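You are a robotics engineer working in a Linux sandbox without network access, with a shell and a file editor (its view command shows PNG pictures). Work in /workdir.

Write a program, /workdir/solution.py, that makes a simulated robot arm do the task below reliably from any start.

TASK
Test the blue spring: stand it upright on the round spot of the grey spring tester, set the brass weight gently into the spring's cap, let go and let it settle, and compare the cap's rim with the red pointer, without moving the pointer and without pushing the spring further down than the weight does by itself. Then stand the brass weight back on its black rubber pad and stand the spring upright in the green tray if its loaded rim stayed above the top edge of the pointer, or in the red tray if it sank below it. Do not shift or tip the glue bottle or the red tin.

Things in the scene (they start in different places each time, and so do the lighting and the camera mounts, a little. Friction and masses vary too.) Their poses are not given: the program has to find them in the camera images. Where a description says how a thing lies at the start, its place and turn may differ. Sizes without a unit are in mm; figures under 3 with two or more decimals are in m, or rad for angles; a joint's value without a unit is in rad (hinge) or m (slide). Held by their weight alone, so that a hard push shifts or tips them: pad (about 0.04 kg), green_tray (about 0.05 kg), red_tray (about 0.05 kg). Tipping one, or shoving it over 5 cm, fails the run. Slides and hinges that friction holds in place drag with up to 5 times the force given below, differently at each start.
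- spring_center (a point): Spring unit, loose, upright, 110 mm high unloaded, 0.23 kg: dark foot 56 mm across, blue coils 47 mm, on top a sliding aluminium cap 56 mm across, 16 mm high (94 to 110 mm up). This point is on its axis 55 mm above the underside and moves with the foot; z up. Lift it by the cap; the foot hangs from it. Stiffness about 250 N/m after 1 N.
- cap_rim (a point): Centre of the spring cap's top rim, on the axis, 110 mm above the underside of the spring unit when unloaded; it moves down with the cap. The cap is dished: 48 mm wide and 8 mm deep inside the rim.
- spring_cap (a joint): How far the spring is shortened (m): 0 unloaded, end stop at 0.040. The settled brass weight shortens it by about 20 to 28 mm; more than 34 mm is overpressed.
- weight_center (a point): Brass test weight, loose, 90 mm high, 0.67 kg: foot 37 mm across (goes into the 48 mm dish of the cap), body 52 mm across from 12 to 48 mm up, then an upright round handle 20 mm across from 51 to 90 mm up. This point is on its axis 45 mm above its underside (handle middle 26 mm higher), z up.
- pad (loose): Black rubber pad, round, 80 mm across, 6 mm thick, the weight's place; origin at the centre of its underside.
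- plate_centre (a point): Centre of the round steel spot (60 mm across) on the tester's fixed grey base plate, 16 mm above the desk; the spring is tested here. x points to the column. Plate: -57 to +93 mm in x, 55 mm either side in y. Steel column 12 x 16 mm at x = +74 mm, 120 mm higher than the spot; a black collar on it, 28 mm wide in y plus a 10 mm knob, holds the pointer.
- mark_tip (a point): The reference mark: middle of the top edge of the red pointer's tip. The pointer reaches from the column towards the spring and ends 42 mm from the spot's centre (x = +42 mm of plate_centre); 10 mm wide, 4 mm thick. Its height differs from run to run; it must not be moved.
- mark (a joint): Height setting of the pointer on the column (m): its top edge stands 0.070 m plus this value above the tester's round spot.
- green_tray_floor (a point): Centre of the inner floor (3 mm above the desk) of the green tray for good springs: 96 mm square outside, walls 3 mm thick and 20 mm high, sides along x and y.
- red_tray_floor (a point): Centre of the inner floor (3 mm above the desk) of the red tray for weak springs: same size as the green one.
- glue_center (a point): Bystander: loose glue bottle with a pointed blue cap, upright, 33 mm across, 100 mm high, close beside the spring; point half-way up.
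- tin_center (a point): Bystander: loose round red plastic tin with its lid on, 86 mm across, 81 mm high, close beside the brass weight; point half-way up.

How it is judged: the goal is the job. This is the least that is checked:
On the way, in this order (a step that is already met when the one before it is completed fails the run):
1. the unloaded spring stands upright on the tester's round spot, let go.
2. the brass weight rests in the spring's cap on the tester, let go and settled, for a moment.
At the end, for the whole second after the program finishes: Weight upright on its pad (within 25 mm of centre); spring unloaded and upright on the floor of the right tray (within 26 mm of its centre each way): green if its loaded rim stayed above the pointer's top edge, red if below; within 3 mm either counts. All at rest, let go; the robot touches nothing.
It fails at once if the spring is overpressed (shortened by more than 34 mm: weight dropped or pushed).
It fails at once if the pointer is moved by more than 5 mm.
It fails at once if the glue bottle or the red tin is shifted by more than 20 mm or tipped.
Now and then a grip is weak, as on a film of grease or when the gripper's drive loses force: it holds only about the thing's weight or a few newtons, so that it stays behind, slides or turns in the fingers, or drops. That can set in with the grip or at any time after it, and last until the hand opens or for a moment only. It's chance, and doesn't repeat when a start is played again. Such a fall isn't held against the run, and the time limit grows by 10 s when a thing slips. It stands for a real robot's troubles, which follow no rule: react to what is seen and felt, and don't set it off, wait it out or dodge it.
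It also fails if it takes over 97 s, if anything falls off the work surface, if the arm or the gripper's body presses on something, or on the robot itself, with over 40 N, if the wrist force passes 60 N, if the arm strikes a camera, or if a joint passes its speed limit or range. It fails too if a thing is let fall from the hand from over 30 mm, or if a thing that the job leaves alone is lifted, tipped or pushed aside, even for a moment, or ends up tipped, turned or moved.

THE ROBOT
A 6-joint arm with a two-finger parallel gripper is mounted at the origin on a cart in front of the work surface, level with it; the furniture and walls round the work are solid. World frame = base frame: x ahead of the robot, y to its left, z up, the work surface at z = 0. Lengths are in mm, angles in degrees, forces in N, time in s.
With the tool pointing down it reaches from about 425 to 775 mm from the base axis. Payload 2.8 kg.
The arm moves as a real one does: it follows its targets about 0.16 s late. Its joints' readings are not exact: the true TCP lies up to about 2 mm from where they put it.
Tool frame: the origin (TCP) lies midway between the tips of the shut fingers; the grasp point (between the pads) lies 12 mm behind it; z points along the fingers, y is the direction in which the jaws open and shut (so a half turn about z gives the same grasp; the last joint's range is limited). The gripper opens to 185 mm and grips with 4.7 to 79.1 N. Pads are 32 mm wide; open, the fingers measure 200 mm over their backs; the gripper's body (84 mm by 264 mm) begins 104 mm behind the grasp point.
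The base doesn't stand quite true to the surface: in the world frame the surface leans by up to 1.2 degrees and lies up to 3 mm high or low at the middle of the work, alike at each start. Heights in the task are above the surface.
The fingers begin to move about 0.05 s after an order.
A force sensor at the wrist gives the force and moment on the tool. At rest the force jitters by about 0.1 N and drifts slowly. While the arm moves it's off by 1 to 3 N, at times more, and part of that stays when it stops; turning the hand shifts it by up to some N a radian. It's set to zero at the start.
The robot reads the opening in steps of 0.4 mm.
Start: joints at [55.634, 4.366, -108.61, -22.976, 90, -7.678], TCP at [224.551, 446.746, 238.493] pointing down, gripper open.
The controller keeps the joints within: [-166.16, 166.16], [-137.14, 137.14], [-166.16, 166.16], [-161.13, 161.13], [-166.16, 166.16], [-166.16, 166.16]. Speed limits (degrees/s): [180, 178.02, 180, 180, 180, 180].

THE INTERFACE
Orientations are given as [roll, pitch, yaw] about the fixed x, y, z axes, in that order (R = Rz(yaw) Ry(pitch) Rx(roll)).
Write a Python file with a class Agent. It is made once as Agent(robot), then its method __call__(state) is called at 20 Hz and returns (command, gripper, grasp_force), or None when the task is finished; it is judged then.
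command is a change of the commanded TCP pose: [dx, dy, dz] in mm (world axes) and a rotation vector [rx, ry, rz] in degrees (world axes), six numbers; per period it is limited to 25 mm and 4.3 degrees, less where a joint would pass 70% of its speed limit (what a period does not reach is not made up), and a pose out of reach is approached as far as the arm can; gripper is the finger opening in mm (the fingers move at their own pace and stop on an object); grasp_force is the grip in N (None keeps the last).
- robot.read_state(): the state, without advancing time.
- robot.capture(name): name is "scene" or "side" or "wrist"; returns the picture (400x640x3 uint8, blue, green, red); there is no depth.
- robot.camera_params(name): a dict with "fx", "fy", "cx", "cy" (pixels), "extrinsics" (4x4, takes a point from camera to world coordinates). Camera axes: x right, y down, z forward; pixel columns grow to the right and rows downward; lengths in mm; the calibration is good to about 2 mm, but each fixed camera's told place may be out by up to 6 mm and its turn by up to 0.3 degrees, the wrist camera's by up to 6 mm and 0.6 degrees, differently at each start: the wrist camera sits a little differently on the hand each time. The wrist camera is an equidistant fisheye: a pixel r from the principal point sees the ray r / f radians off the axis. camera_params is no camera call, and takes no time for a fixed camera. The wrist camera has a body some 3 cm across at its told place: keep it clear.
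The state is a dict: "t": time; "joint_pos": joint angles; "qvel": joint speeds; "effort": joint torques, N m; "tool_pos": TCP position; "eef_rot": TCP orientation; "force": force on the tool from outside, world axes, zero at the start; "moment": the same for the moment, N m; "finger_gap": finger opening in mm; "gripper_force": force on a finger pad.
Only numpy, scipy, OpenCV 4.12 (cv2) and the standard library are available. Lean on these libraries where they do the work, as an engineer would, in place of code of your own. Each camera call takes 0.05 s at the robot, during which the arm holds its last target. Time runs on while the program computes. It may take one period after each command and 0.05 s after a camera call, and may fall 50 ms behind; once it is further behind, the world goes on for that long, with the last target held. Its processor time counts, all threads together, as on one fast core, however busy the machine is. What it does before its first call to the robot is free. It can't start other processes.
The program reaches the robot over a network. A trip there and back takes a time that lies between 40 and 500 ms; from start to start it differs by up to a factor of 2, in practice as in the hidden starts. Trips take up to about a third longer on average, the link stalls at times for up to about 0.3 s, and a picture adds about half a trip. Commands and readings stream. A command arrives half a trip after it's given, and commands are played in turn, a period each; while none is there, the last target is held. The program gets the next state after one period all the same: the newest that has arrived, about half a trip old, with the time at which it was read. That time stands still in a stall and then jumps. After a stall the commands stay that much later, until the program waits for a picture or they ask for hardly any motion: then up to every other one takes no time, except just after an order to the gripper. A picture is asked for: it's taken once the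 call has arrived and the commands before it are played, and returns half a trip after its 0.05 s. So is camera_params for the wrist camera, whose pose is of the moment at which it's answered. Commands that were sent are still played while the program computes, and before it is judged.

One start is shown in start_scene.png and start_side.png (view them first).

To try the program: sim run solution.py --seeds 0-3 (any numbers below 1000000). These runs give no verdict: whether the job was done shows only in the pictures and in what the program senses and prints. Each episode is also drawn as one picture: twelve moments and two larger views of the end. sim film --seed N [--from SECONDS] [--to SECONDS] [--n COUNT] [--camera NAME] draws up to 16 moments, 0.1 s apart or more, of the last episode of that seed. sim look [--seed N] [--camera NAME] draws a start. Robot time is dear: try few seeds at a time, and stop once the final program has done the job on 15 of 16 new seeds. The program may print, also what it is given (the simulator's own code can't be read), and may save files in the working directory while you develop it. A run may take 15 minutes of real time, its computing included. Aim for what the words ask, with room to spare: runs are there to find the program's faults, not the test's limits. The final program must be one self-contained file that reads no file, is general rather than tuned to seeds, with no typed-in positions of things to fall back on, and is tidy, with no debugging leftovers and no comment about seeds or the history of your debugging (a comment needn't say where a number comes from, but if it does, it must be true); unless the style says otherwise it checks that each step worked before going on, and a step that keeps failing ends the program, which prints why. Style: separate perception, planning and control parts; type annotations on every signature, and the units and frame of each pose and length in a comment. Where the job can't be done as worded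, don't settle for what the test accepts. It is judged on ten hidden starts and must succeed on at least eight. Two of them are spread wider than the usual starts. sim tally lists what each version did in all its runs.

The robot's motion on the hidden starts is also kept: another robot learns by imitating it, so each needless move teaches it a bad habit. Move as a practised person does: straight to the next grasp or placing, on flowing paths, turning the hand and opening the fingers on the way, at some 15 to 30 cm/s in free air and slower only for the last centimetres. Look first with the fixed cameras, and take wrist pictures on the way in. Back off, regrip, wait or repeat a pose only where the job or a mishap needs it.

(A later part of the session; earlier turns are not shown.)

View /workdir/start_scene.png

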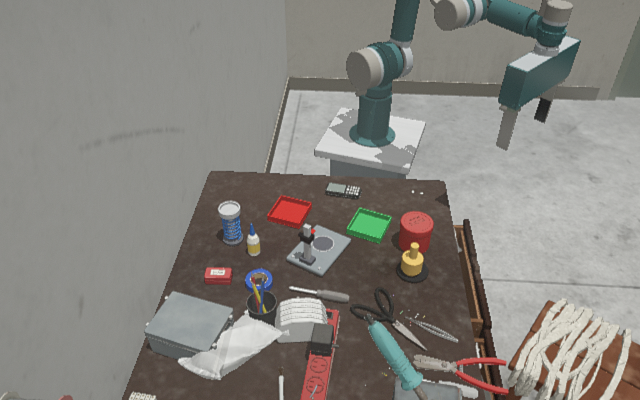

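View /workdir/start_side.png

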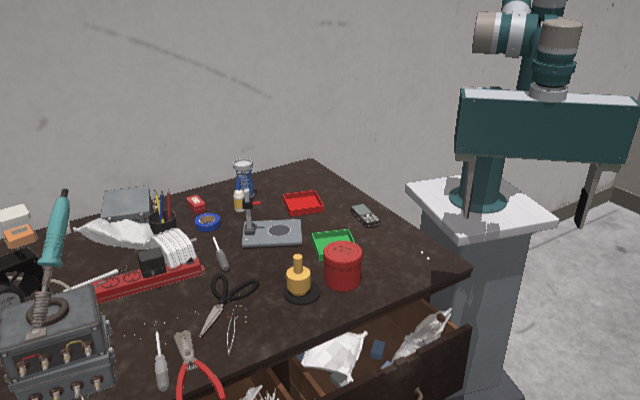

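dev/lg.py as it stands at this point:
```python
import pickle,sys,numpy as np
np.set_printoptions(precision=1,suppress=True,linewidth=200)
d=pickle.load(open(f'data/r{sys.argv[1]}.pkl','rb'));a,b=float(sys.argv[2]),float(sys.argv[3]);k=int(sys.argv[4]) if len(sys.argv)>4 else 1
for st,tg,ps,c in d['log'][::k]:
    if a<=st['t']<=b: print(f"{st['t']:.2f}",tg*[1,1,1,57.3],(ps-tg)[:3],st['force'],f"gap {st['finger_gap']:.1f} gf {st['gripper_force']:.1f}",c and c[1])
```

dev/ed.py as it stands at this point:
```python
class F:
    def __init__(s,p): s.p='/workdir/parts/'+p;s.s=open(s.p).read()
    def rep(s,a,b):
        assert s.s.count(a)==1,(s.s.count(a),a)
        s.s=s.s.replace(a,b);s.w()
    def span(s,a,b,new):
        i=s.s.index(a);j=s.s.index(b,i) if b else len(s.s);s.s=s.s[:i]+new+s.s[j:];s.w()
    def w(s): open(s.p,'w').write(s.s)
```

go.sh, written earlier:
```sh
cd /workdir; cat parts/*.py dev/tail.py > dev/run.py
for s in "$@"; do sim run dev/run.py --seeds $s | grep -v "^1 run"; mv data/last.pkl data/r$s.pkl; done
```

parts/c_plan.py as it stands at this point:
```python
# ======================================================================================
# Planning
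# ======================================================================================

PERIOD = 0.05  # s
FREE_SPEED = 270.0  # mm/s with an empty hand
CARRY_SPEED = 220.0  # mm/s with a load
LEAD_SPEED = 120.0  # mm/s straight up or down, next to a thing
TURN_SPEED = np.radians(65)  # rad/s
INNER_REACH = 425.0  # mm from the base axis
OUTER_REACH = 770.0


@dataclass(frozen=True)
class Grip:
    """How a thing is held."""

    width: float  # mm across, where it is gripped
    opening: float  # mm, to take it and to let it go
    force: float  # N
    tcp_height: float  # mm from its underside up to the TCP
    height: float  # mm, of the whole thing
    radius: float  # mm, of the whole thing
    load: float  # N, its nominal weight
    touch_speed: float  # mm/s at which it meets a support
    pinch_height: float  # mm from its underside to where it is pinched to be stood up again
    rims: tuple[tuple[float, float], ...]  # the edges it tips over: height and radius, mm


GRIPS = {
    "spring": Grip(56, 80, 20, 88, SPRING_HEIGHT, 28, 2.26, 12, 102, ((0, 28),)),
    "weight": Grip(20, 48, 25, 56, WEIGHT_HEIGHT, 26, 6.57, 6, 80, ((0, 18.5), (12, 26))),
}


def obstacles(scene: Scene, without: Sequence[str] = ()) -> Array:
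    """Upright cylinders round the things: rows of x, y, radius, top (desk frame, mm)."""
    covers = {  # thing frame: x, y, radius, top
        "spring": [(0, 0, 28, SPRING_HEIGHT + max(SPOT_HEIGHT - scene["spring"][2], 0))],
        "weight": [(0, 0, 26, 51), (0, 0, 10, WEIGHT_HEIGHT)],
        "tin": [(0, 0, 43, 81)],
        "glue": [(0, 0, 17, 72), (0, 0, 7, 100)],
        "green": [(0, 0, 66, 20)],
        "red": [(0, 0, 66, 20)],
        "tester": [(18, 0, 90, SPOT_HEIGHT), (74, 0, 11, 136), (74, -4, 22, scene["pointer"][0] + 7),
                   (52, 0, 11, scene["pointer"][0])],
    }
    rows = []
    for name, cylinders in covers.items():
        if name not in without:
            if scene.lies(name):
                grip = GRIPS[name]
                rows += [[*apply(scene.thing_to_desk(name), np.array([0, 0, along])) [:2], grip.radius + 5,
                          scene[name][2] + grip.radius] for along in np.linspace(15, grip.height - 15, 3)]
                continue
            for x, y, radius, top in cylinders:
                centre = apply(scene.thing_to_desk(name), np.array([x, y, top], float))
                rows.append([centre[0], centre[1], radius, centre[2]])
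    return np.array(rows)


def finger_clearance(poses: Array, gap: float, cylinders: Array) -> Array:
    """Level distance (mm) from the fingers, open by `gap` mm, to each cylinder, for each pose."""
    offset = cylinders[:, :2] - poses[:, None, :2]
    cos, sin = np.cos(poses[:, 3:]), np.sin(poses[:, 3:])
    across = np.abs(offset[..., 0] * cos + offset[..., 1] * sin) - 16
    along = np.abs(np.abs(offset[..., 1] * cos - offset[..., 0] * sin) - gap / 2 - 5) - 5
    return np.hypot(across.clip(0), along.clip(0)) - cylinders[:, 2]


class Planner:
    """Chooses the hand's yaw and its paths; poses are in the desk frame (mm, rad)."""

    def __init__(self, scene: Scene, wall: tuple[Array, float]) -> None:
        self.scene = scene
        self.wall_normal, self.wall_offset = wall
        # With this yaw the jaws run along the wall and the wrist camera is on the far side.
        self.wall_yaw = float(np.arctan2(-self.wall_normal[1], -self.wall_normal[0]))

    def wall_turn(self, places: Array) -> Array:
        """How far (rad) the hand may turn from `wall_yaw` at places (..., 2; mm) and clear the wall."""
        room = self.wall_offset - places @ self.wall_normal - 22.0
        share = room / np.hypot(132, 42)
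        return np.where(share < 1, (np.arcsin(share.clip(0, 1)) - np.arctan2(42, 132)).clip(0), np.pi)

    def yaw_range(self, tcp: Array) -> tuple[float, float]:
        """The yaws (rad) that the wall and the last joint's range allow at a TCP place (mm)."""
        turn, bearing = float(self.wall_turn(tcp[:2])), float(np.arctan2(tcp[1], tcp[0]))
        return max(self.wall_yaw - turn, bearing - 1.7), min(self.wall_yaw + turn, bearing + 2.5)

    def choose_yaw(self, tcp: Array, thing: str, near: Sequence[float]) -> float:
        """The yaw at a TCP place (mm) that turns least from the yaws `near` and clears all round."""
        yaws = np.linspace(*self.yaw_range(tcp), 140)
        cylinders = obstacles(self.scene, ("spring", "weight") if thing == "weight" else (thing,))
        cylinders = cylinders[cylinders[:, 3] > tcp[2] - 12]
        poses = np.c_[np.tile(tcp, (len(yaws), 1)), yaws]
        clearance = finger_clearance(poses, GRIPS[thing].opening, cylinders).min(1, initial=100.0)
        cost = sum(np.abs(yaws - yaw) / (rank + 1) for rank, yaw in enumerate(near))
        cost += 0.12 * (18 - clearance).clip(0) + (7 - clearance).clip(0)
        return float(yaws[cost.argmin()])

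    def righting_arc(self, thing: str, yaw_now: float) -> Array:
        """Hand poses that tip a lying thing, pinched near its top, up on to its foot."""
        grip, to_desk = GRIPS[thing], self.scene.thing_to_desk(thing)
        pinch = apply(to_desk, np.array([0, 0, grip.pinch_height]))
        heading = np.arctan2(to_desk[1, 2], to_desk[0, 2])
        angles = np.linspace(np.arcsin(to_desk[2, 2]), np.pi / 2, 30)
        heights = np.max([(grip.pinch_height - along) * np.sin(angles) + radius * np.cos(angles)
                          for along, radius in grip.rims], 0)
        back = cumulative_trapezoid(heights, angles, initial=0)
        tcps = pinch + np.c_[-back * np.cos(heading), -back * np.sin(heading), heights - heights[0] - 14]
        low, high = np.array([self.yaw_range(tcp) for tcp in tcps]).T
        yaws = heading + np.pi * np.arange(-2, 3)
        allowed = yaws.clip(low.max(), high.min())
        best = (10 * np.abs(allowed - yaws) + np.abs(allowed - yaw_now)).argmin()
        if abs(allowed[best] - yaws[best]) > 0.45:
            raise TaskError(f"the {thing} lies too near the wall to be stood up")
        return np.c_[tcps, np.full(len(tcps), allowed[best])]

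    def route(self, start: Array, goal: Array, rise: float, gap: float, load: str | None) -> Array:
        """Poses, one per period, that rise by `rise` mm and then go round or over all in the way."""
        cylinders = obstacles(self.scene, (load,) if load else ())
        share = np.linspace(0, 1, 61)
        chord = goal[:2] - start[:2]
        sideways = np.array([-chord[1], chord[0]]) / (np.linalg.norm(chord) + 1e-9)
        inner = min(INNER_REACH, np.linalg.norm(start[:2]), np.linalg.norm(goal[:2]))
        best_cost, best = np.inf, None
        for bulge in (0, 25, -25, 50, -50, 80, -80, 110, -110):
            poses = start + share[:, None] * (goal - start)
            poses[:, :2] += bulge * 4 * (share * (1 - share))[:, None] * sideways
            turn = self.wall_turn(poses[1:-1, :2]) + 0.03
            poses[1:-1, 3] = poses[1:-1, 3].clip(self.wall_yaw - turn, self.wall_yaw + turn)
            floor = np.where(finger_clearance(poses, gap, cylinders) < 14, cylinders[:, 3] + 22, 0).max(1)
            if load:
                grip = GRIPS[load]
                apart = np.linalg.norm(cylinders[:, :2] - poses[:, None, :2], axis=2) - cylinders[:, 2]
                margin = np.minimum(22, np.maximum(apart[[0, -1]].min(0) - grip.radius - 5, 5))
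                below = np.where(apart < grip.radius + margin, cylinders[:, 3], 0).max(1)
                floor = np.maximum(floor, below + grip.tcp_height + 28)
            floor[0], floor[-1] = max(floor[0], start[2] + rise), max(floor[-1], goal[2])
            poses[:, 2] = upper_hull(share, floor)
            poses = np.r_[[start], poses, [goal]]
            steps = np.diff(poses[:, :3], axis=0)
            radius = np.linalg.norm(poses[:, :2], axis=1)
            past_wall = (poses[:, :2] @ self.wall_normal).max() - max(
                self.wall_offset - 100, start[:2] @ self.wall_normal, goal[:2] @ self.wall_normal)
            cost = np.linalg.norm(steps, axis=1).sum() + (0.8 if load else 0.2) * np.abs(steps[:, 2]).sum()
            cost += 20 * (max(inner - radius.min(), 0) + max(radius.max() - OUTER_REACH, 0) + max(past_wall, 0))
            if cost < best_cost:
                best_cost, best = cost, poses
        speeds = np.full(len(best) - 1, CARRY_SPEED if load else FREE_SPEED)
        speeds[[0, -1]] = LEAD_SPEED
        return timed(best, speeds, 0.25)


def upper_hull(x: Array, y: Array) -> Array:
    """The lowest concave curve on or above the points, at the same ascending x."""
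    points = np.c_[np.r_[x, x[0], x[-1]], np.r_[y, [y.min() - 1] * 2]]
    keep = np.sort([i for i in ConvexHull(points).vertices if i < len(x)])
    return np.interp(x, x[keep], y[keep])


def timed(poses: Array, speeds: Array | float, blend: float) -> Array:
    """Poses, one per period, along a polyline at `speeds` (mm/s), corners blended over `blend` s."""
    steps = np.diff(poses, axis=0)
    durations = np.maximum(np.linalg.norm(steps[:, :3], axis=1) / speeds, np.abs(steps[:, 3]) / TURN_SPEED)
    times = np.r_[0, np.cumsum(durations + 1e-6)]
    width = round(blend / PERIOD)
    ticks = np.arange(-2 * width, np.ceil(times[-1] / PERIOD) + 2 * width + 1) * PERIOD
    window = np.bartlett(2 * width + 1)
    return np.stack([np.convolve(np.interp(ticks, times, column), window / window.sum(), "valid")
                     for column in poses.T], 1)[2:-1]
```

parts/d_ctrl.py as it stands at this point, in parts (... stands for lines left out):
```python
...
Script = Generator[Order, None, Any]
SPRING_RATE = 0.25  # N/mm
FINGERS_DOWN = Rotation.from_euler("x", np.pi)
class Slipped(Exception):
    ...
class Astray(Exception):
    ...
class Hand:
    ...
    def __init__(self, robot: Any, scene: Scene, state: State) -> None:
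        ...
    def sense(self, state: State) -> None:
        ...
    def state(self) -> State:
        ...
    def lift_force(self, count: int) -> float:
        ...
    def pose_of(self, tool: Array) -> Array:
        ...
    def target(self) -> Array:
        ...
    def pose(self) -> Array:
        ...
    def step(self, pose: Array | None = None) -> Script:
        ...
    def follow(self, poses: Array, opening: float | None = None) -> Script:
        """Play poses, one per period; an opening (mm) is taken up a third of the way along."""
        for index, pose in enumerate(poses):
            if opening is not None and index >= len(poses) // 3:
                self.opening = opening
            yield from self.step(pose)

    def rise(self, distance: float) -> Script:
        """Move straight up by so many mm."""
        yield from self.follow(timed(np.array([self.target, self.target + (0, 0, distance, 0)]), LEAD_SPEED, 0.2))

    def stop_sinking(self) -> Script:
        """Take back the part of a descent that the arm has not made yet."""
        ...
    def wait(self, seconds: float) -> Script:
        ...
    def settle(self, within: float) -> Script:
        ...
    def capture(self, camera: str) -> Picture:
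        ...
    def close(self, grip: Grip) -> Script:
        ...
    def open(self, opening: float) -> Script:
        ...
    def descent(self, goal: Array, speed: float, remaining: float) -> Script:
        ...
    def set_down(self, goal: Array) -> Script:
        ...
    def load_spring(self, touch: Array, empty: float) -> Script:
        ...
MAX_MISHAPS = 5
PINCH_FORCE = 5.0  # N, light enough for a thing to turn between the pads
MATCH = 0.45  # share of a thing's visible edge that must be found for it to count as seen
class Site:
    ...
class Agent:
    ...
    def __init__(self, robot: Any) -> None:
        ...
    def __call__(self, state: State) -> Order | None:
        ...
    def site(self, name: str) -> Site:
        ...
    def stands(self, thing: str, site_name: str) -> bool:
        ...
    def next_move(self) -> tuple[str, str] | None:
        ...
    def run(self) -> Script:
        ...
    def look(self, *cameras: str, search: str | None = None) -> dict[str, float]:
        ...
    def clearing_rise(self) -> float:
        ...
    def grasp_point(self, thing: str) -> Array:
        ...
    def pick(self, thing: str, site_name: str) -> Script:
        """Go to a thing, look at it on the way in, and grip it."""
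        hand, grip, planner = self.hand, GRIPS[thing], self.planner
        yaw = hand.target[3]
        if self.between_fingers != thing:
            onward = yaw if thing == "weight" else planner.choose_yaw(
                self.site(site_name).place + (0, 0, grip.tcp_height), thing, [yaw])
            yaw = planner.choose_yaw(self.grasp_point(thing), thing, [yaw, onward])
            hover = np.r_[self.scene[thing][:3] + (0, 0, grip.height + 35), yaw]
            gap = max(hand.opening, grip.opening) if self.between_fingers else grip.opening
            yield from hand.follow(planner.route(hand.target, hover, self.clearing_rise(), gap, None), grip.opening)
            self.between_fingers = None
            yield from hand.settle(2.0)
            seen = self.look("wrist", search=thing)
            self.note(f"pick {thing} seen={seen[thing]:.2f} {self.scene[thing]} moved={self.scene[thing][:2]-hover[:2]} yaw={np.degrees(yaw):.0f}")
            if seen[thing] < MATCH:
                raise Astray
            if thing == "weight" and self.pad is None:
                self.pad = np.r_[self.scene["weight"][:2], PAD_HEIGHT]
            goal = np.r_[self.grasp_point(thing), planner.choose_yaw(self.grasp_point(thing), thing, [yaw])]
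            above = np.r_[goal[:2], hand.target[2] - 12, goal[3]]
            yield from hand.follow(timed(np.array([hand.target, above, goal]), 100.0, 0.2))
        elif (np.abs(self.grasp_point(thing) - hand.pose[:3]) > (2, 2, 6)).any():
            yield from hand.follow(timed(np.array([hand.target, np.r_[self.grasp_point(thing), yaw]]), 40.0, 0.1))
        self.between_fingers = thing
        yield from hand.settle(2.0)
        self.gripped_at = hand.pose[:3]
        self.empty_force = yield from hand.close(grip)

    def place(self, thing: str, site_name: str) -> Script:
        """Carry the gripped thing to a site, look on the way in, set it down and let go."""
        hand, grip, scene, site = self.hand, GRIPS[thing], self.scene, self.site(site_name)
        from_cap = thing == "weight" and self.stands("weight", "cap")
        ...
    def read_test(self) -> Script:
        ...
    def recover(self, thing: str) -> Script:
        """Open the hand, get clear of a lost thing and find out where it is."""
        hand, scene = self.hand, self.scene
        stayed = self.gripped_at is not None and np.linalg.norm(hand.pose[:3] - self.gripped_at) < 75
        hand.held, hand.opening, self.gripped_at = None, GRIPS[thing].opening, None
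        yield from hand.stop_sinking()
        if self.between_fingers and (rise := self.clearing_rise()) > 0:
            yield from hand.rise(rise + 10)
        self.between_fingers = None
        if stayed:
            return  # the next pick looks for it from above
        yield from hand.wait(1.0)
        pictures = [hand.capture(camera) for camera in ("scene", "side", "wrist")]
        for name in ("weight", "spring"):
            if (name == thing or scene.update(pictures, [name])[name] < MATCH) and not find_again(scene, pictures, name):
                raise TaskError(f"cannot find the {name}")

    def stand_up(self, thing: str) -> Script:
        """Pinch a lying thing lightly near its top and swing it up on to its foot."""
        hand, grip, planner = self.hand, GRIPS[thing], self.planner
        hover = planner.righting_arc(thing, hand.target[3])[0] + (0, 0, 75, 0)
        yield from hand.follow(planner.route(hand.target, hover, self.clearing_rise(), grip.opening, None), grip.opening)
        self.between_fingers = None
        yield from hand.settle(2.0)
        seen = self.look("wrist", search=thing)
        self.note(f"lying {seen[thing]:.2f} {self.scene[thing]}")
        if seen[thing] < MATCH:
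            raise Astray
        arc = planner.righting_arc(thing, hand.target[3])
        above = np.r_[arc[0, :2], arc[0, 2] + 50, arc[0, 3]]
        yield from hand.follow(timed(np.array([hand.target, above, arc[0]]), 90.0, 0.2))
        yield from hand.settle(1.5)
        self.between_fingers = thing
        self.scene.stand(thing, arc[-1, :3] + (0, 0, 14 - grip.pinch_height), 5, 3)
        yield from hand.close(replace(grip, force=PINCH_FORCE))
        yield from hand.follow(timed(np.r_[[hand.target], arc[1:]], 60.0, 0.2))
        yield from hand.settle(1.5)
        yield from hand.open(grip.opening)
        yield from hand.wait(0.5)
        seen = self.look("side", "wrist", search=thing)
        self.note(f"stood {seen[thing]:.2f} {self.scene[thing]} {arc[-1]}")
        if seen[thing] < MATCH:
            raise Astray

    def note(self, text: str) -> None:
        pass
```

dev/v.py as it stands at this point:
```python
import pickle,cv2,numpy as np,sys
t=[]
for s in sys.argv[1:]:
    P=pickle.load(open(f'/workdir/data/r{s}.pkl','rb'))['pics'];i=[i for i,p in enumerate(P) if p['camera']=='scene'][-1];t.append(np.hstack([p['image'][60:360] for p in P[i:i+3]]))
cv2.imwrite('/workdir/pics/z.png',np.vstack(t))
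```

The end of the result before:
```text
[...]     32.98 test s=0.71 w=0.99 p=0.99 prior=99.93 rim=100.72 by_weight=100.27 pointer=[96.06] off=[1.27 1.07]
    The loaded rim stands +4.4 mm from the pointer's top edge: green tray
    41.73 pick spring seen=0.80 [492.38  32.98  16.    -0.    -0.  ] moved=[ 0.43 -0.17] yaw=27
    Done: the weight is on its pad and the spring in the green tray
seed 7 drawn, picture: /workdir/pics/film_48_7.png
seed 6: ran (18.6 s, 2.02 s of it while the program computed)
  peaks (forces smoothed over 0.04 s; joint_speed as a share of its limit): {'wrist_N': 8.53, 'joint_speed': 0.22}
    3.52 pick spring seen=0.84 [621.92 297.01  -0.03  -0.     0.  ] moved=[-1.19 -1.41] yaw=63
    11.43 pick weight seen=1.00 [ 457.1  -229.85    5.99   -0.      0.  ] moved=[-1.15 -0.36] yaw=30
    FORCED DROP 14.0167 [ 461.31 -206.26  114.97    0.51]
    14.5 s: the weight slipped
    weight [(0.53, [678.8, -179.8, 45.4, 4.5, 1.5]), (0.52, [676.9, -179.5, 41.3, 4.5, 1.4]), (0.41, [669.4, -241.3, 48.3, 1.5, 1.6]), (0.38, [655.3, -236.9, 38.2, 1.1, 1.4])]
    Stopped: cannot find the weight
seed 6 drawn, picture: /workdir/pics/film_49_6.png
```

```bash
cd /workdir; sim film --seed 6 --from 14 --to 18.5 --n 12; sim film --seed 7 --from 21 --to 26.5 --n 12 --camera side; python3 dev/lg.py 7 21.5 25.5 3
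```

```text
picture: /workdir/pics/part_0_6.png
picture: /workdir/pics/part_1_7.png
21.55 [511.7 -57.6  10.7 -37.9] [ 0.2 -1.5  2.7] [ -2.3 -13.6   3.9] gap 47.9 gf 2.6 48
21.70 [511.7 -57.6  10.7 -37.9] [ 0.3 -1.7  0.2] [-2.2 -7.5  6.9] gap 47.9 gf 3.4 0.0
21.85 [511.7 -57.6  10.7 -37.9] [ 0.4 -1.5  0. ] [ 1.5 -2.2  2. ] gap 46.5 gf 0.6 0.0
22.00 [511.7 -57.6  10.7 -37.9] [-0.3 -0.9 -0.7] [-0.2 -0.4  0. ] gap 23.1 gf 0.0 0.0
22.15 [511.7 -58.3  10.7 -38. ] [-0.2  0.1 -0.7] [ 0.6 -0.3 -0.2] gap 19.9 gf 5.0 0.0
22.30 [513.4 -59.2  15.8 -37.9] [-1.9  1.2 -5.7] [ 0.4 -1.5 -0.4] gap 19.9 gf 5.0 0.0
22.45 [516.7 -61.5  23.5 -37.9] [ -7.2   4.7 -14.5] [ 1.3 -1.3  1.6] gap 19.9 gf 5.0 0.0
22.60 [520.8 -64.7  30.9 -37.9] [-10.1   7.7 -16.9] [-1.8 -1.7 -2.3] gap 19.9 gf 5.0 0.0
22.75 [525.5 -68.4  37.6 -37.9] [ -8.8   9.8 -13.7] [-0.1 -1.  -2.7] gap 19.9 gf 5.0 0.0
22.90 [530.7 -72.5  43.6 -37.9] [ -9.   10.3 -11.7] [-0.2  0.2 -2.4] gap 19.9 gf 5.0 0.0
23.05 [536.2 -76.7  49.4 -37.9] [ -9.5   9.9 -10.8] [-0.4 -0.8 -3.3] gap 19.9 gf 5.0 0.0
23.20 [541.9 -81.1  54.7 -37.9] [-10.2   9.8 -10.1] [-0.4  0.9 -2.3] gap 19.9 gf 5.0 0.0
23.35 [548.1 -85.9  59.1 -37.9] [-10.9  10.1  -8.8] [-0.3 -1.  -3.6] gap 19.9 gf 5.0 0.0
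23.50 [554.6 -91.   62.6 -37.9] [-11.5  10.4  -7.2] [ 0.1 -1.  -4.9] gap 19.9 gf 5.0 0.0
23.65 [561.4 -96.3  65.2 -37.9] [-12.   10.8  -5.2] [-0.4 -1.8 -3.9] gap 19.9 gf 5.0 0.0
23.80 [ 568.4 -101.7   66.9  -37.9] [-11.6  11.   -1.4] [ 0.  -0.7 -4.9] gap 19.9 gf 5.0 0.0
23.95 [ 575.4 -107.2   67.6  -37.9] [-12.2  11.4  -0.3] [-0.3 -0.6 -6.1] gap 19.9 gf 5.0 0.0
24.10 [ 582.5 -112.7   67.3  -37.9] [-13.1  11.8  -0.1] [-0.4 -0.9 -6.9] gap 19.9 gf 5.0 0.0
24.25 [ 588.8 -117.6   66.2  -37.9] [-12.   11.    1.4] [ 0.  -0.7 -6.1] gap 19.9 gf 5.0 0.0
24.40 [ 591.3 -119.5   65.7  -37.9] [-7.4  7.5  1.5] [-0.3 -0.7 -6.4] gap 19.9 gf 5.0 0.0
24.55 [ 591.4 -119.6   65.6  -37.9] [-1.7  3.2  0.9] [-2.   0.6 -0.4] gap 19.9 gf 5.0 0.0
24.70 [ 591.4 -119.6   65.6  -37.9] [0.5 1.6 0.9] [-0.7 -0.2 -2.1] gap 19.9 gf 5.0 48
24.85 [ 591.4 -119.6   65.6  -37.9] [0.6 1.5 0.9] [-0.5 -0.3  0.2] gap 21.3 gf 0.0 48
25.00 [ 591.4 -119.6   65.6  -37.9] [0.7 1.3 1. ] [-0.2 -0.5  0.1] gap 43.3 gf 0.0 48
25.15 [ 591.4 -119.6   65.6  -37.9] [0.6 1.3 0.6] [-0.4 -0.7  0.3] gap 47.9 gf 0.0 48
25.30 [ 591.4 -119.6   65.6  -37.9] [0.4 1.4 0.3] [-0.3 -0.8  0.1] gap 47.9 gf 0.0 48
25.45 [ 591.4 -119.6   65.6  -37.9] [0.4 1.4 0.3] [-0.3 -0.5  0.2] gap 47.9 gf 0.0 48
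```

View /workdir/pics/part_0_6.png

View /workdir/pics/part_1_7.png

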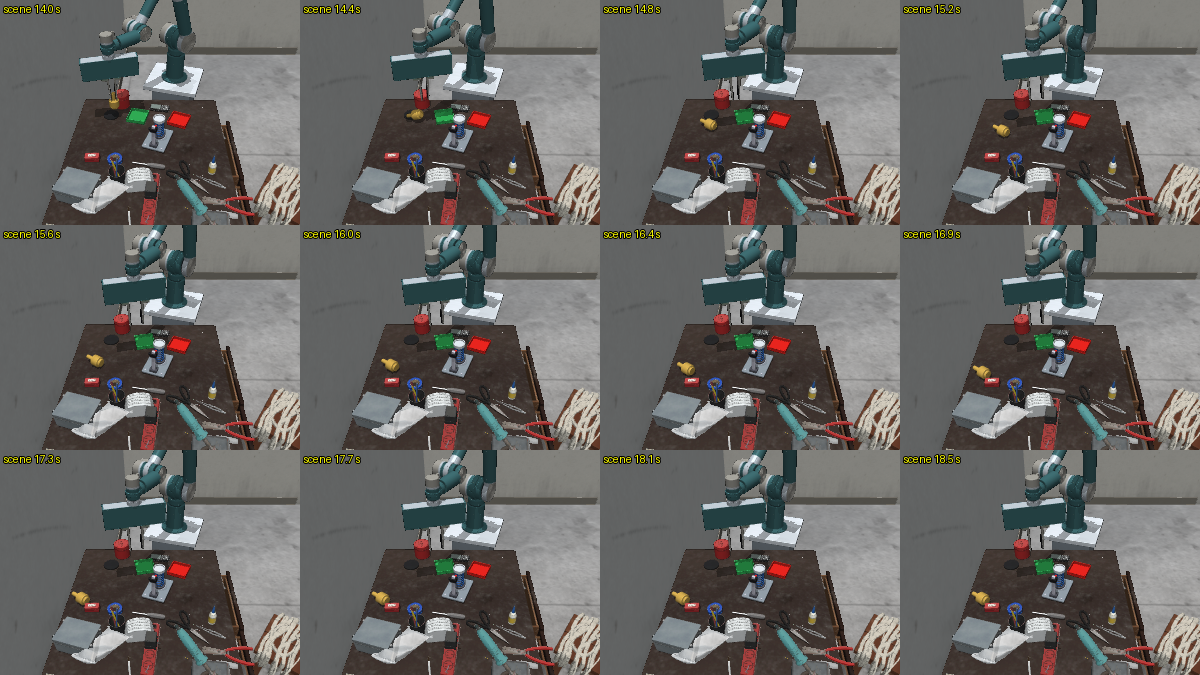

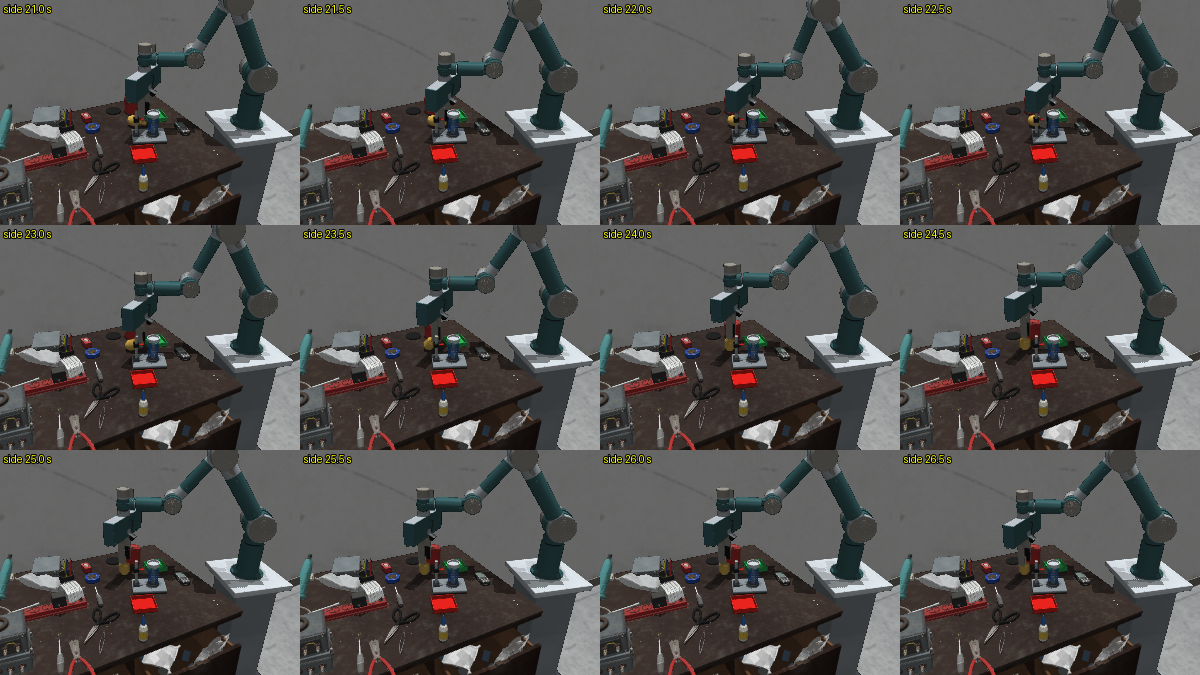

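```bash
cd /workdir/dev; python3 - <<'E'
from ed import F
f=F('b_perc.py')
f.rep('''def find_again(''','''def differ(first: Picture, second: Picture) -> bool:
    """Whether something has moved between two pictures of one fixed camera."""
    gain = np.median(first.image) / np.median(second.image)
    change = cv2.GaussianBlur(first.image - gain * second.image, (0, 0), 1.0)
    print("differ", (np.abs(change).max(2) > 20).sum(), gain)
    return bool((np.abs(change).max(2) > 20).sum() > 12)


def find_again(''')
f=F('c_plan.py')
f.rep("heights - heights[0] - 14]","heights - heights[0] - PINCH_DEPTH]\n        tcps[:, 2] -= np.linspace(0, 4, len(tcps))  # keeps the foot pressed on the desk")
f.rep("OUTER_REACH = 770.0\n","OUTER_REACH = 770.0\nPINCH_DEPTH = 8.0  # mm by which the TCP reaches below the axis of a lying thing\n")
f=F('d_ctrl.py')
f.rep('''    def rise(self''','''    def reach_down(self, goal: Array, speed: float) -> Script:
        """Line up over the pose `goal` and sink to it at `speed` mm/s, unless the fingers strike."""
        start, free = self.target, self.lift_force(3)
        lined_up = np.r_[goal[:2], max(start[2] - 12, goal[2]), goal[3]]
        for pose in timed(np.array([start, lined_up, goal]), speed, 0.2):
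            yield from self.step(pose)
            if self.lift_force(1) - free > 8:
                raise Astray
        yield from self.settle(2.0)

    def rise(self''')
f.span("            goal = np.r_[self.grasp_point(thing), planner","        self.between_fingers = thing\n",'''            yaw = planner.choose_yaw(self.grasp_point(thing), thing, [yaw])
        self.between_fingers = thing
        goal = np.r_[self.grasp_point(thing), yaw]
        if (np.abs(goal - hand.pose)[:3] > (2, 2, 6)).any():
            yield from hand.reach_down(goal, 100.0)
#X
''')
f.rep("#X\n        self.between_fingers = thing\n        yield from hand.settle(2.0)\n","")
f.rep('''        yield from hand.wait(1.0)
        pictures = [hand.capture(camera) for camera in ("scene", "side", "wrist")]
''','''        yield from hand.settle(2.0)
        pictures = [hand.capture("scene")]
        for _ in range(12):  # it may still be rolling
            yield from hand.wait(0.4)
            before, pictures = pictures[0], [hand.capture("scene")]
            if not differ(before, pictures[0]):
                break
        pictures += [hand.capture("side"), hand.capture("wrist")]
''')
f.span("    def stand_up","    def note",'''    def stand_up(self, thing: str) -> Script:
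        """Pinch a lying thing lightly near its top and swing it up on to its foot."""
        hand, grip, planner = self.hand, GRIPS[thing], self.planner
        opening = grip.width + 16
        hover = planner.righting_arc(thing, hand.target[3])[0] + (0, 0, 70, 0)
        yield from hand.follow(planner.route(hand.target, hover, self.clearing_rise(), hand.opening, None), opening)
        self.between_fingers = None
        yield from hand.settle(2.0)
        seen = self.look("wrist", search=thing)
        self.note(f"lying {seen[thing]:.2f} {self.scene[thing]}")
        if seen[thing] < MATCH:
            raise Astray
        arc = planner.righting_arc(thing, hand.target[3])
        self.between_fingers = thing
        yield from hand.reach_down(arc[0], 60.0)
        yield from hand.close(replace(grip, force=PINCH_FORCE))
        yield from hand.follow(timed(np.r_[[hand.target], arc[1:]], 70.0, 0.2))
        yield from hand.settle(2.0)
        yield from hand.open(grip.opening)
        yield from hand.wait(0.5)
        self.scene.stand(thing, [*arc[-1, :2], self.scene[thing][2] - grip.radius], 5, 3)
        seen = self.look("side", "wrist", search=thing)
        self.note(f"stood {seen[thing]:.2f} {self.scene[thing]} {arc[-1]}")
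        if seen[thing] < MATCH:
            raise Astray

''')
E
for a in "6 2 20" "10 1 18" "12 3 28" "14 1 26"; do set -- $a; echo "[$2,$3]" > drop.json; bash go.sh $1 | grep -vE "hover|down|released|desk|printed"; done; rm drop.json
```

```text
seed 6: ran (20.83 s, 1.94 s of it while the program computed)
  peaks (forces smoothed over 0.04 s; joint_speed as a share of its limit): {'wrist_N': 8.51, 'joint_speed': 0.22}
    3.58 pick spring seen=0.82 [621.91 296.99  -0.03  -0.    -0.  ] moved=[-1.2  -1.43] yaw=63
    11.46 pick weight seen=1.00 [ 457.09 -229.88    5.99   -0.      0.  ] moved=[-1.13 -0.35] yaw=30
    FORCED DROP 14.0417 [ 461.32 -206.27  114.97    0.51]
    14.5 s: the weight slipped
    differ 1405 1.0
    differ 1065 1.0
    differ 960 1.0
    differ 307 1.0
    differ 0 1.0
    weight [(0.9, [744.1, -215.3, 26.6, 4.4, 1.6]), (0.89, [743.9, -215.1, 26.7, 4.4, 1.6]), (0.66, [727.3, -273.1, 26.6, 1.3, 1.6]), (0.65, [729.2, -273.4, 25.6, 1.3, 1.5])]
    Stopped: the weight lies too near the wall to be stood up
seed 6 drawn, picture: /workdir/pics/film_50_6.png
seed 10: ran (42.63 s, 2.88 s of it while the program computed)
  peaks (forces smoothed over 0.04 s; joint_speed as a share of its limit): {'wrist_N': 8.52, 'joint_speed': 0.4}
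    4.69 pick spring seen=0.82 [ 586.13 -139.35   -0.01    0.      0.  ] moved=[-2.38 -3.87] yaw=62
    FORCED DROP 7.0917 [ 587.04 -116.93  129.22    0.98]
    7.6 s: the spring slipped
    differ 805 1.0063695
    differ 8 1.0
    spring [(0.83, [601.1, -59.8, 1.1, -0.0, -0.0]), (0.83, [600.3, -60.5, 0.3, -0.0, 0.0]), (0.49, [641.3, -42.7, 43.3, 3.5, 1.5]), (0.48, [797.8, -16.3, 36.3, 4.1, 1.9])]
    12.28 pick spring seen=0.79 [600.   -60.85   0.13  -0.     0.  ] moved=[-0.18 -0.07] yaw=24
    19.27 pick weight seen=1.00 [558.75 269.07   5.99   0.     0.  ] moved=[ 0.24 -0.25] yaw=24
    27.10 test s=0.68 w=0.99 p=0.99 prior=100.28 rim=100.73 by_weight=100.03 pointer=[102.62] off=[0.77 0.5 ]
    The loaded rim stands -2.2 mm from the pointer's top edge: red tray
    34.82 pick spring seen=0.75 [594.23  25.    15.94  -0.     0.  ] moved=[ 0.16 -0.3 ] yaw=23
    Done: the weight is on its pad and the spring in the red tray
seed 10 drawn, picture: /workdir/pics/film_51_10.png
seed 12: ran (56.53 s, 6.54 s of it while the program computed)
  peaks (forces smoothed over 0.04 s; joint_speed as a share of its limit): {'wrist_N': 10.35, 'joint_speed': 0.37}
    3.51 pick spring seen=0.83 [617.9  232.88   0.02   0.     0.  ] moved=[-0.81 -1.44] yaw=63
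    10.85 pick weight seen=1.00 [ 578.49 -234.63    5.99   -0.      0.  ] moved=[-0.33 -0.07] yaw=52
    17.71 test s=0.68 w=0.98 p=1.00 prior=101.18 rim=100.70 by_weight=100.29 pointer=[97.32] off=[0.07 0.26]
    The loaded rim stands +3.2 mm from the pointer's top edge: green tray
    FORCED DROP 19.6167 [ 558.6  -163.63  178.49    0.9 ]
    20.1 s: the weight slipped
    differ 22 1.0
    differ 0 1.0
    weight [(0.93, [530.7, 3.7, 25.8, 0.9, 1.6]), (0.93, [530.6, 3.8, 25.7, 0.9, 1.6]), (0.65, [567.3, 51.5, 25.6, 4.1, 1.6]), (0.61, [570.1, 49.8, 27.7, 3.9, 1.6])]
    spring [(0.76, [479.8, 35.7, 24.7, 1.5, 1.5]), (0.74, [478.9, 35.7, 24.1, 1.5, 1.5]), (0.6, [481.6, 143.0, 27.1, 4.7, 1.6]), (0.56, [481.2, 146.0, 24.6, 4.6, 1.7])]
    27.20 lying 0.84 [531.5    4.18  25.24   0.92   1.57]
    32.52 stood 0.83 [522.03   1.23  -0.34   0.    -0.  ] [518.99 -12.1   67.29   0.92]
    40.88 lying 0.49 [480.57  34.69  22.29   1.53   1.51]
    46.63 stood 0.43 [467.2   23.63  -4.18   0.     0.  ] [479.42   8.55  84.35   1.53]
    46.6 s: the spring is not where it should be
    differ 154 1.0
    differ 0 1.0
    spring [(0.49, [717.3, -12.7, 34.9, 5.1, 1.9]), (0.41, [469.4, 27.5, 4.4, -0.0, 0.0]), (0.39, [510.5, 38.5, 33.8, 4.0, 1.3]), (0.36, [802.0, -16.6, 29.0, 4.1, 1.8])]
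    52.72 lying 0.32 [714.68 -19.66  45.16   5.18   2.03]
    52.7 s: the spring is not where it should be
    differ 7 1.0
    spring [(0.47, [719.2, -12.5, 37.2, 5.1, 1.9]), (0.44, [793.1, -18.3, 38.7, 4.2, 1.9]), (0.43, [469.0, 17.0, 1.7, -0.0, -0.0]), (0.42, [501.5, 31.1, 37.6, 4.1, 1.5])]
    Stopped: cannot find the spring
seed 12 drawn, picture: /workdir/pics/film_52_12.png
seed 14: ran (41.28 s, 2.52 s of it while the program computed)
  peaks (forces smoothed over 0.04 s; joint_speed as a share of its limit): {'wrist_N': 8.86, 'joint_speed': 0.22}
    4.68 pick spring seen=0.85 [ 497.91 -269.97   -0.02    0.     -0.  ] moved=[-5.47 -4.3 ] yaw=65
    FORCED DROP 7.3917 [ 469.68 -158.18  137.65    1.05]
    7.8 s: the spring slipped
    differ 863 1.0
    differ 0 1.0
    spring [(0.75, [472.8, -116.5, 3.4, -0.0, 0.0]), (0.75, [471.8, -117.4, 2.4, -0.0, 0.0]), (0.52, [715.6, -14.6, 36.6, 5.2, 1.9]), (0.48, [414.5, -76.6, 32.4, 5.8, 1.6])]
    12.12 pick spring seen=0.89 [ 471.5  -117.22    2.44    0.      0.  ] moved=[0.01 0.56] yaw=50
    19.36 pick weight seen=1.00 [629.52 300.68   6.01  -0.     0.  ] moved=[ 0.78 -0.16] yaw=44
    26.52 test s=0.70 w=0.97 p=1.00 prior=101.08 rim=100.71 by_weight=101.05 pointer=[107.15] off=[-0.48 -1.03]
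    The loaded rim stands -6.3 mm from the pointer's top edge: red tray
    33.78 pick spring seen=0.80 [604.11  35.57  16.01  -0.    -0.  ] moved=[0.2  0.21] yaw=43
    Done: the weight is on its pad and the spring in the red tray
seed 14 drawn, picture: /workdir/pics/film_53_14.png
```

```bash
cd /workdir; cat > dev/v2.py <<'E'
import pickle,cv2,numpy as np,sys
P=pickle.load(open(f'/workdir/data/r{sys.argv[1]}.pkl','rb'))['pics'];t=[]
for p in P:
    if float(sys.argv[2])<=p['t']<=float(sys.argv[3]) and p['camera'] in sys.argv[4]:
        im=p['image'].copy();cv2.putText(im,f"{p['t']:.1f}",(5,390),0,.7,(0,255,255),2);t.append(im)
t=t[:12];t+=[t[0]*0]*(-len(t)%3)
cv2.imwrite('/workdir/pics/z.png',np.vstack([np.hstack(t[i:i+3]) for i in range(0,len(t),3)]))
E
python3 dev/v2.py 12 20 49.5 wrist,side; python3 dev/lg.py 12 41.5 46 4
```

View /workdir/pics/z.png

```text
41.63 [485.1 136.4  54.7  87.5] [ 0.   1.7 16. ] [-0.3  0.4  0.3] gap 72.1 gf 0.0 72
41.83 [485.1 136.4  42.7  87.5] [-0.3  0.9 15.8] [ 0.2 -0.2  0.3] gap 72.1 gf 0.0 72
42.03 [485.1 136.4  30.7  87.5] [-0.3  0.2 15.8] [-0.3 -0.3 -0.2] gap 72.1 gf 0.0 72
42.23 [485.1 136.4  21.9  87.5] [-0.3 -0.  12.5] [-0.6 -0.2  0.3] gap 72.1 gf 0.0 72
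42.43 [485.1 136.4  20.8  87.5] [-0.6 -0.3  2.9] [-0.4  0.1  0.2] gap 72.1 gf 0.0 72
42.63 [485.1 136.4  20.8  87.5] [-0.4 -0.3 -0.1] [-0.4 -0.3  0. ] gap 69.9 gf 0.0 0.0
42.83 [484.9 135.9  21.7  87.5] [-0.   0.3 -0.8] [-0.2 -0.1 -0. ] gap 56.4 gf 5.0 0.0
43.03 [484.9 132.1  30.6  87.5] [ 0.1  4.  -9.7] [-0.4 -0.2 -0.3] gap 56.4 gf 5.0 0.0
43.23 [484.6 125.3  42.7  87.5] [ -0.8   9.1 -17.9] [ 0.2  0.4 -0.6] gap 56.4 gf 5.0 0.0
43.43 [484.2 116.8  53.8  87.5] [ -0.5  11.3 -15.9] [-1.  -0.4  0.1] gap 56.4 gf 5.0 0.0
43.63 [483.8 106.9  63.7  87.5] [ -0.9  12.9 -14.4] [-0.6  0.6  0.3] gap 56.4 gf 5.0 0.0
43.83 [483.3  95.7  72.   87.5] [ -1.1  14.6 -12.7] [-0.8 -0.5 -0.8] gap 56.4 gf 5.0 0.0
44.03 [482.7  83.5  78.8  87.5] [  0.1  16.2 -10. ] [-0.6  0.2 -0.3] gap 56.4 gf 5.0 0.0
44.23 [482.2  70.5  83.9  87.5] [ 0.7 17.4 -7.4] [-0.  -0.5 -0.1] gap 56.4 gf 5.0 0.0
44.43 [481.6  57.   87.2  87.5] [ 1.6 18.2 -4.4] [ 0.  -0.2 -0.2] gap 56.4 gf 5.0 0.0
44.63 [480.9  43.1  88.6  87.5] [ 3.1 18.7 -1. ] [-0.2  0.6  1.3] gap 56.4 gf 5.0 0.0
44.83 [480.3  29.1  88.2  87.5] [ 1.5 18.9  0.4] [0.6 0.6 0. ] gap 56.4 gf 5.0 0.0
45.03 [479.7  15.6  86.1  87.5] [ 0.5 18.8  2.1] [0.2 2.3 1.5] gap 56.4 gf 5.0 0.0
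45.23 [479.4   8.8  84.4  87.5] [ 0.1 12.   3.1] [-0.5  2.2  4.2] gap 56.4 gf 5.0 0.0
45.43 [479.4   8.5  84.3  87.5] [0.2 2.4 1.4] [-1.4  2.2  5.1] gap 56.4 gf 5.0 0.0
45.63 [479.4   8.5  84.3  87.5] [-0.2  0.5 -0. ] [-0.8 -0.  -0.4] gap 58.6 gf 0.1 80
45.83 [479.4   8.5  84.3  87.5] [-0.7  0.1 -0.7] [-0.2 -0.1  0.1] gap 79.2 gf 0.0 80
```

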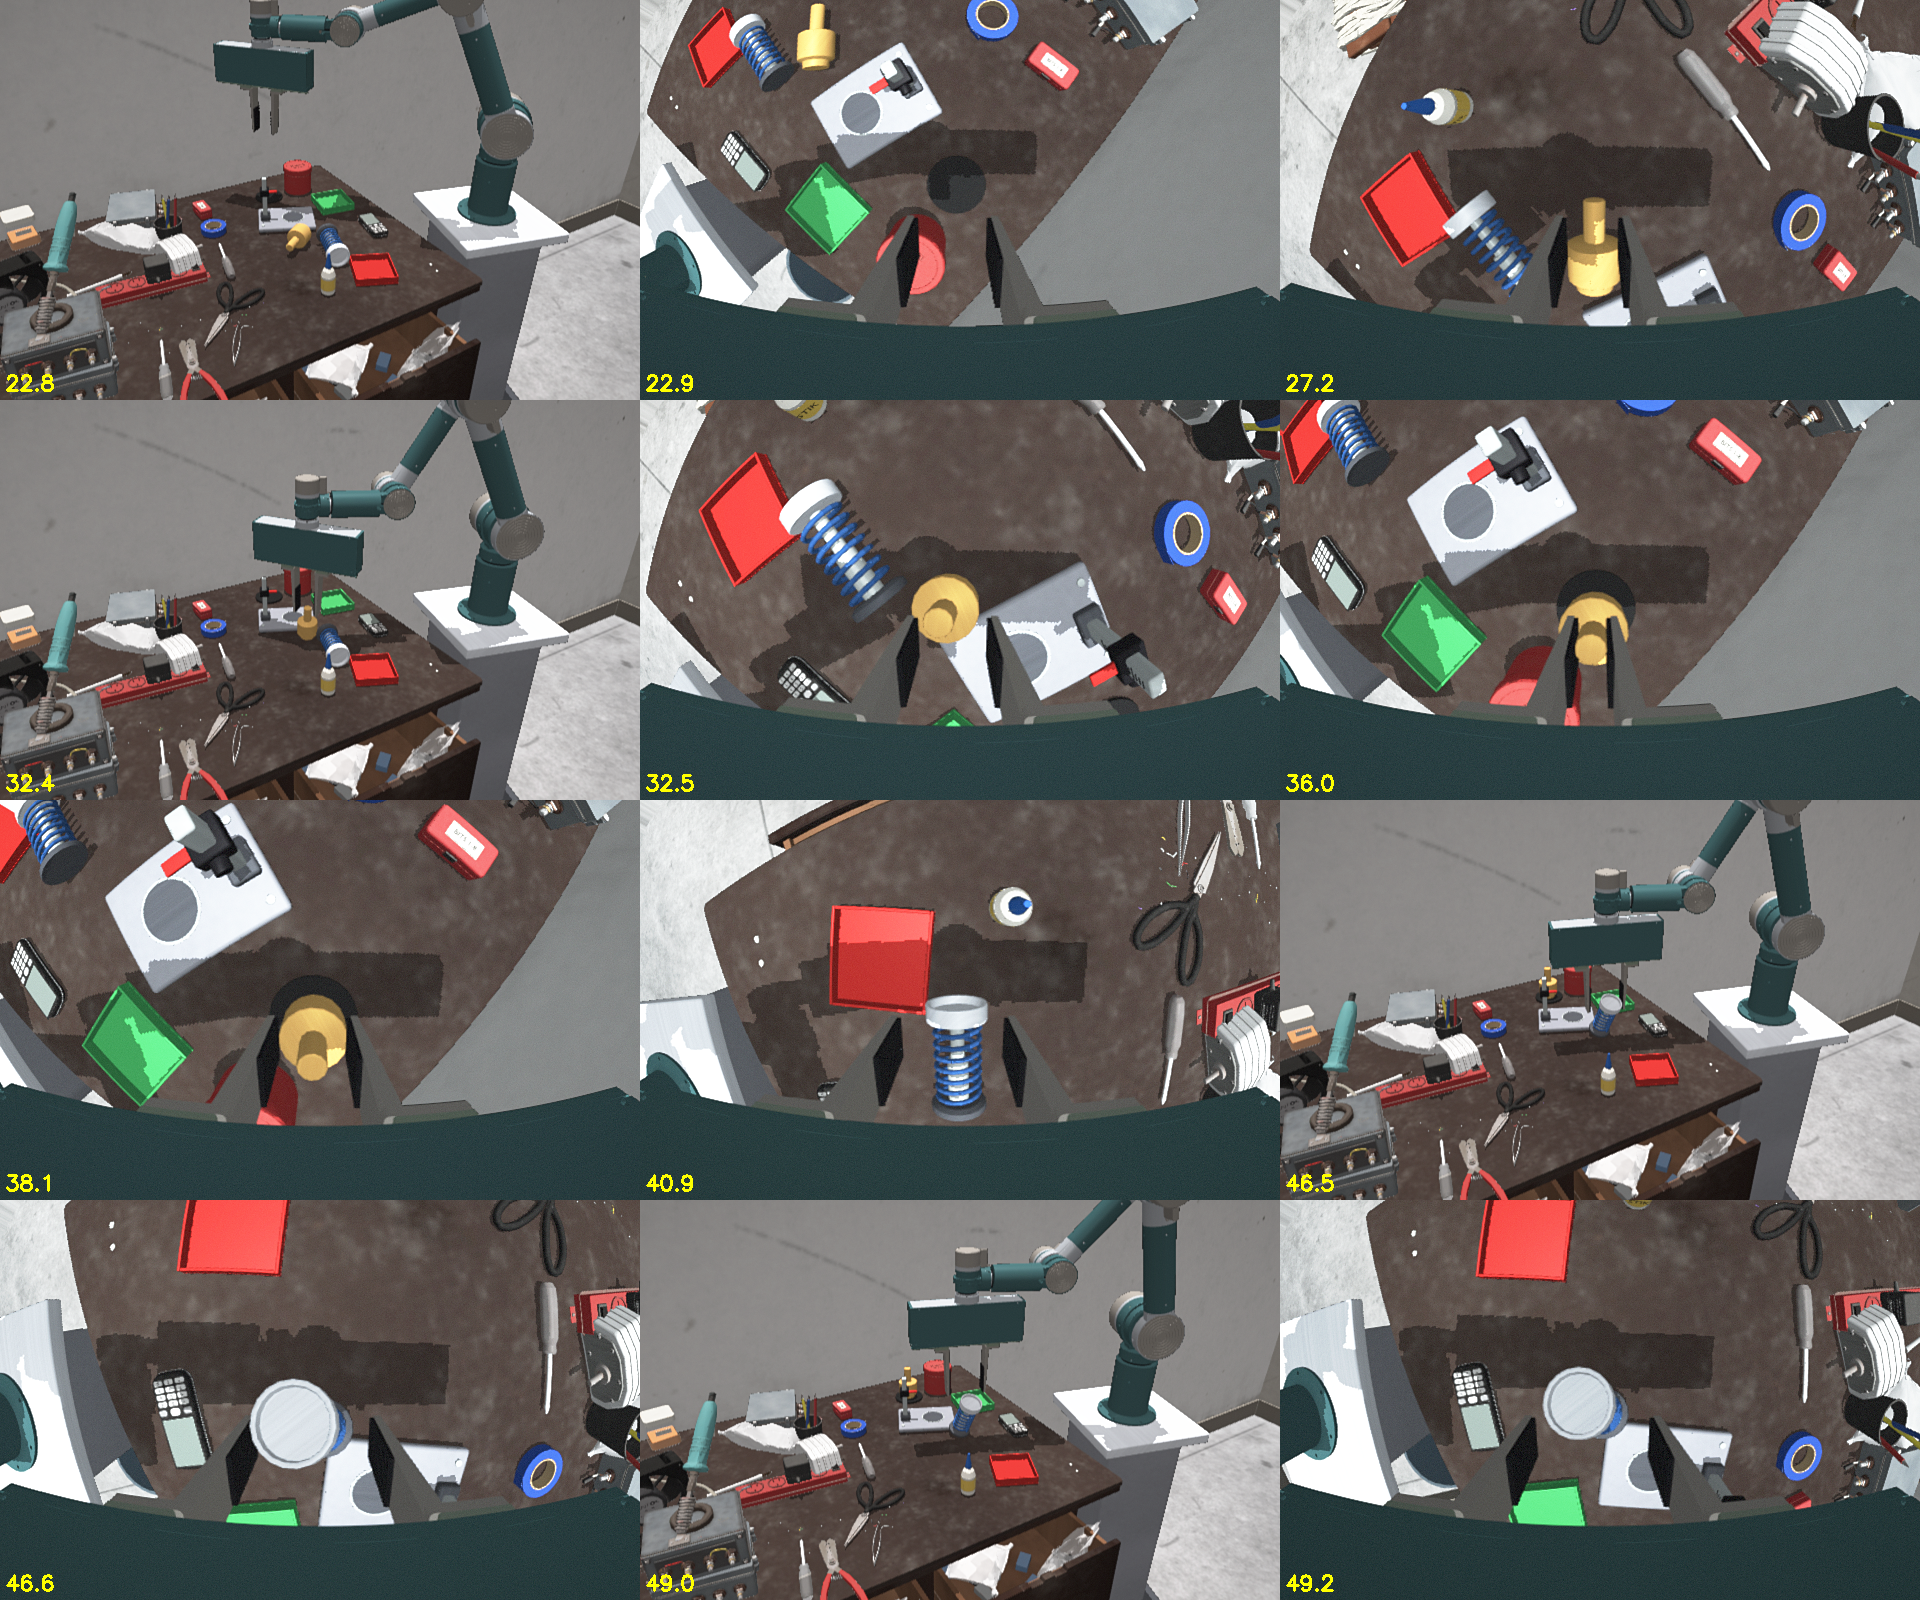

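```bash
cd /workdir/dev; cat > audit.py <<'E'
import pickle,sys,numpy as np
np.set_printoptions(precision=1,suppress=True,linewidth=200)
names=['spring','weight','tin','glue','green','red','tester']
for s in sys.argv[1:]:
    d=pickle.load(open(f'/workdir/data/r{s}.pkl','rb'));m=d['pics'][-1]['mean'];k=(len(m)-28)//7
    g=lambda m,n:m[27+k*names.index(n):][:4]
    T=g(m,'tester');u=np.array([np.cos(T[3]),np.sin(T[3])]);ptr=m[-1];glue=g(m,'glue')[:2];tin=g(m,'tin')[:2]
    n=np.array([np.sin(np.radians(15.3)),-np.cos(np.radians(15.3))]);c={}
    def up(k,v): c[k]=min(c.get(k,999),v)
    def fing(p,gap,xy,r):
        o=xy-p[:2];a=abs(o@[np.cos(p[3]),np.sin(p[3])])-16;b=abs(abs(o@[-np.sin(p[3]),np.cos(p[3])])-gap/2-5)-5
        return np.hypot(max(a,0),max(b,0))-r
    obs={'glue':[(glue,17,72),(glue,6,100)],'tin':[(tin,43,81)],'ptr':[(T[:2]+u*x,5,ptr) for x in(47,52,57)]+[(T[:2]+u*74,19,ptr+7),(T[:2]+u*74,10,136)]}
    sp=[];jm=0
    for i,(st,tg,p,cmd) in enumerate(d['log']):
        gap=st['finger_gap'];held=st['gripper_force']>3
        for nme,L in obs.items():
            for xy,r,top in L:
                up('f-'+nme,np.hypot(max(fing(p,gap,xy,r),0),max(p[2]-top,0)))
                if held:
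                    R,h=(28,88) if gap>40 else (26,57)
                    up('L-'+nme,np.hypot(max(np.linalg.norm(xy-p[:2])-r-R,0),max(p[2]-h-top,0)))
        a=p[3]-np.radians(105.3);up('wall',528-p[:2]@n-132*abs(np.sin(a))-42*abs(np.cos(a)))
        up('jlim',(np.array([166,137,166,161,166,166])-abs(st['joint_pos'])).min());up('r',np.linalg.norm(p[:2]))
    print(s,{k:round(float(v)) for k,v in c.items()},'glue-spring',np.linalg.norm(g(d['pics'][3]['mean'],'spring')[:2]-glue).round())
E
python3 audit.py 0 1 2 3 4 5 8 9 10 11 13 14 15 20 23
```

```text
0 {'f-glue': 29, 'f-tin': 21, 'f-ptr': 17, 'wall': 22, 'jlim': 11, 'r': 448, 'L-glue': 40, 'L-tin': 26, 'L-ptr': 11} glue-spring 87.0
1 {'f-glue': 47, 'f-tin': 19, 'f-ptr': 19, 'wall': 50, 'jlim': 29, 'r': 429, 'L-glue': 38, 'L-tin': 27, 'L-ptr': 12} glue-spring 87.0
2 {'f-glue': 23, 'f-tin': 24, 'f-ptr': 17, 'wall': 31, 'jlim': 10, 'r': 442, 'L-glue': 30, 'L-tin': 28, 'L-ptr': 11} glue-spring 95.0
3 {'f-glue': 32, 'f-tin': 19, 'f-ptr': 20, 'wall': 12, 'jlim': 30, 'r': 446, 'L-glue': 26, 'L-tin': 28, 'L-ptr': 11} glue-spring 81.0
4 {'f-glue': 22, 'f-tin': 36, 'f-ptr': 17, 'wall': 52, 'jlim': 31, 'r': 430, 'L-glue': 33, 'L-tin': 27, 'L-ptr': 12} glue-spring 84.0
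5 {'f-glue': 23, 'f-tin': 24, 'f-ptr': 23, 'wall': 21, 'jlim': 34, 'r': 432, 'L-glue': 23, 'L-tin': 29, 'L-ptr': 13} glue-spring 80.0
8 {'f-glue': 38, 'f-tin': 17, 'f-ptr': 17, 'wall': 9, 'jlim': 42, 'r': 496, 'L-glue': 37, 'L-tin': 23, 'L-ptr': 12} glue-spring 82.0
9 {'f-glue': 23, 'f-tin': 18, 'f-ptr': 17, 'wall': 20, 'jlim': 28, 'r': 438, 'L-glue': 38, 'L-tin': 27, 'L-ptr': 10} glue-spring 83.0
10 {'f-glue': 22, 'f-tin': 37, 'f-ptr': 17, 'wall': 118, 'jlim': 38, 'r': 428, 'L-glue': 35, 'L-tin': 27, 'L-ptr': 11} glue-spring 80.0
11 {'f-glue': 17, 'f-tin': 21, 'f-ptr': 19, 'wall': 13, 'jlim': 26, 'r': 449, 'L-glue': 24, 'L-tin': 27, 'L-ptr': 10} glue-spring 75.0
13 {'f-glue': 52, 'f-tin': 27, 'f-ptr': 24, 'wall': 19, 'jlim': 32, 'r': 454, 'L-glue': 33, 'L-tin': 34, 'L-ptr': 13} glue-spring 75.0
14 {'f-glue': 44, 'f-tin': 25, 'f-ptr': 17, 'wall': 20, 'jlim': 37, 'r': 450, 'L-glue': 27, 'L-tin': 22, 'L-ptr': 12} glue-spring 73.0
15 {'f-glue': 27, 'f-tin': 21, 'f-ptr': 17, 'wall': 19, 'jlim': 9, 'r': 494, 'L-glue': 36, 'L-tin': 30, 'L-ptr': 11} glue-spring 79.0
20 {'f-glue': 21, 'f-tin': 24, 'f-ptr': 18, 'wall': 14, 'jlim': 35, 'r': 463, 'L-glue': 27, 'L-tin': 29, 'L-ptr': 11} glue-spring 79.0
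23 {'f-glue': 56, 'f-tin': 17, 'f-ptr': 17, 'wall': 19, 'jlim': 28, 'r': 444, 'L-glue': 39, 'L-tin': 23, 'L-ptr': 12} glue-spring 82.0
```

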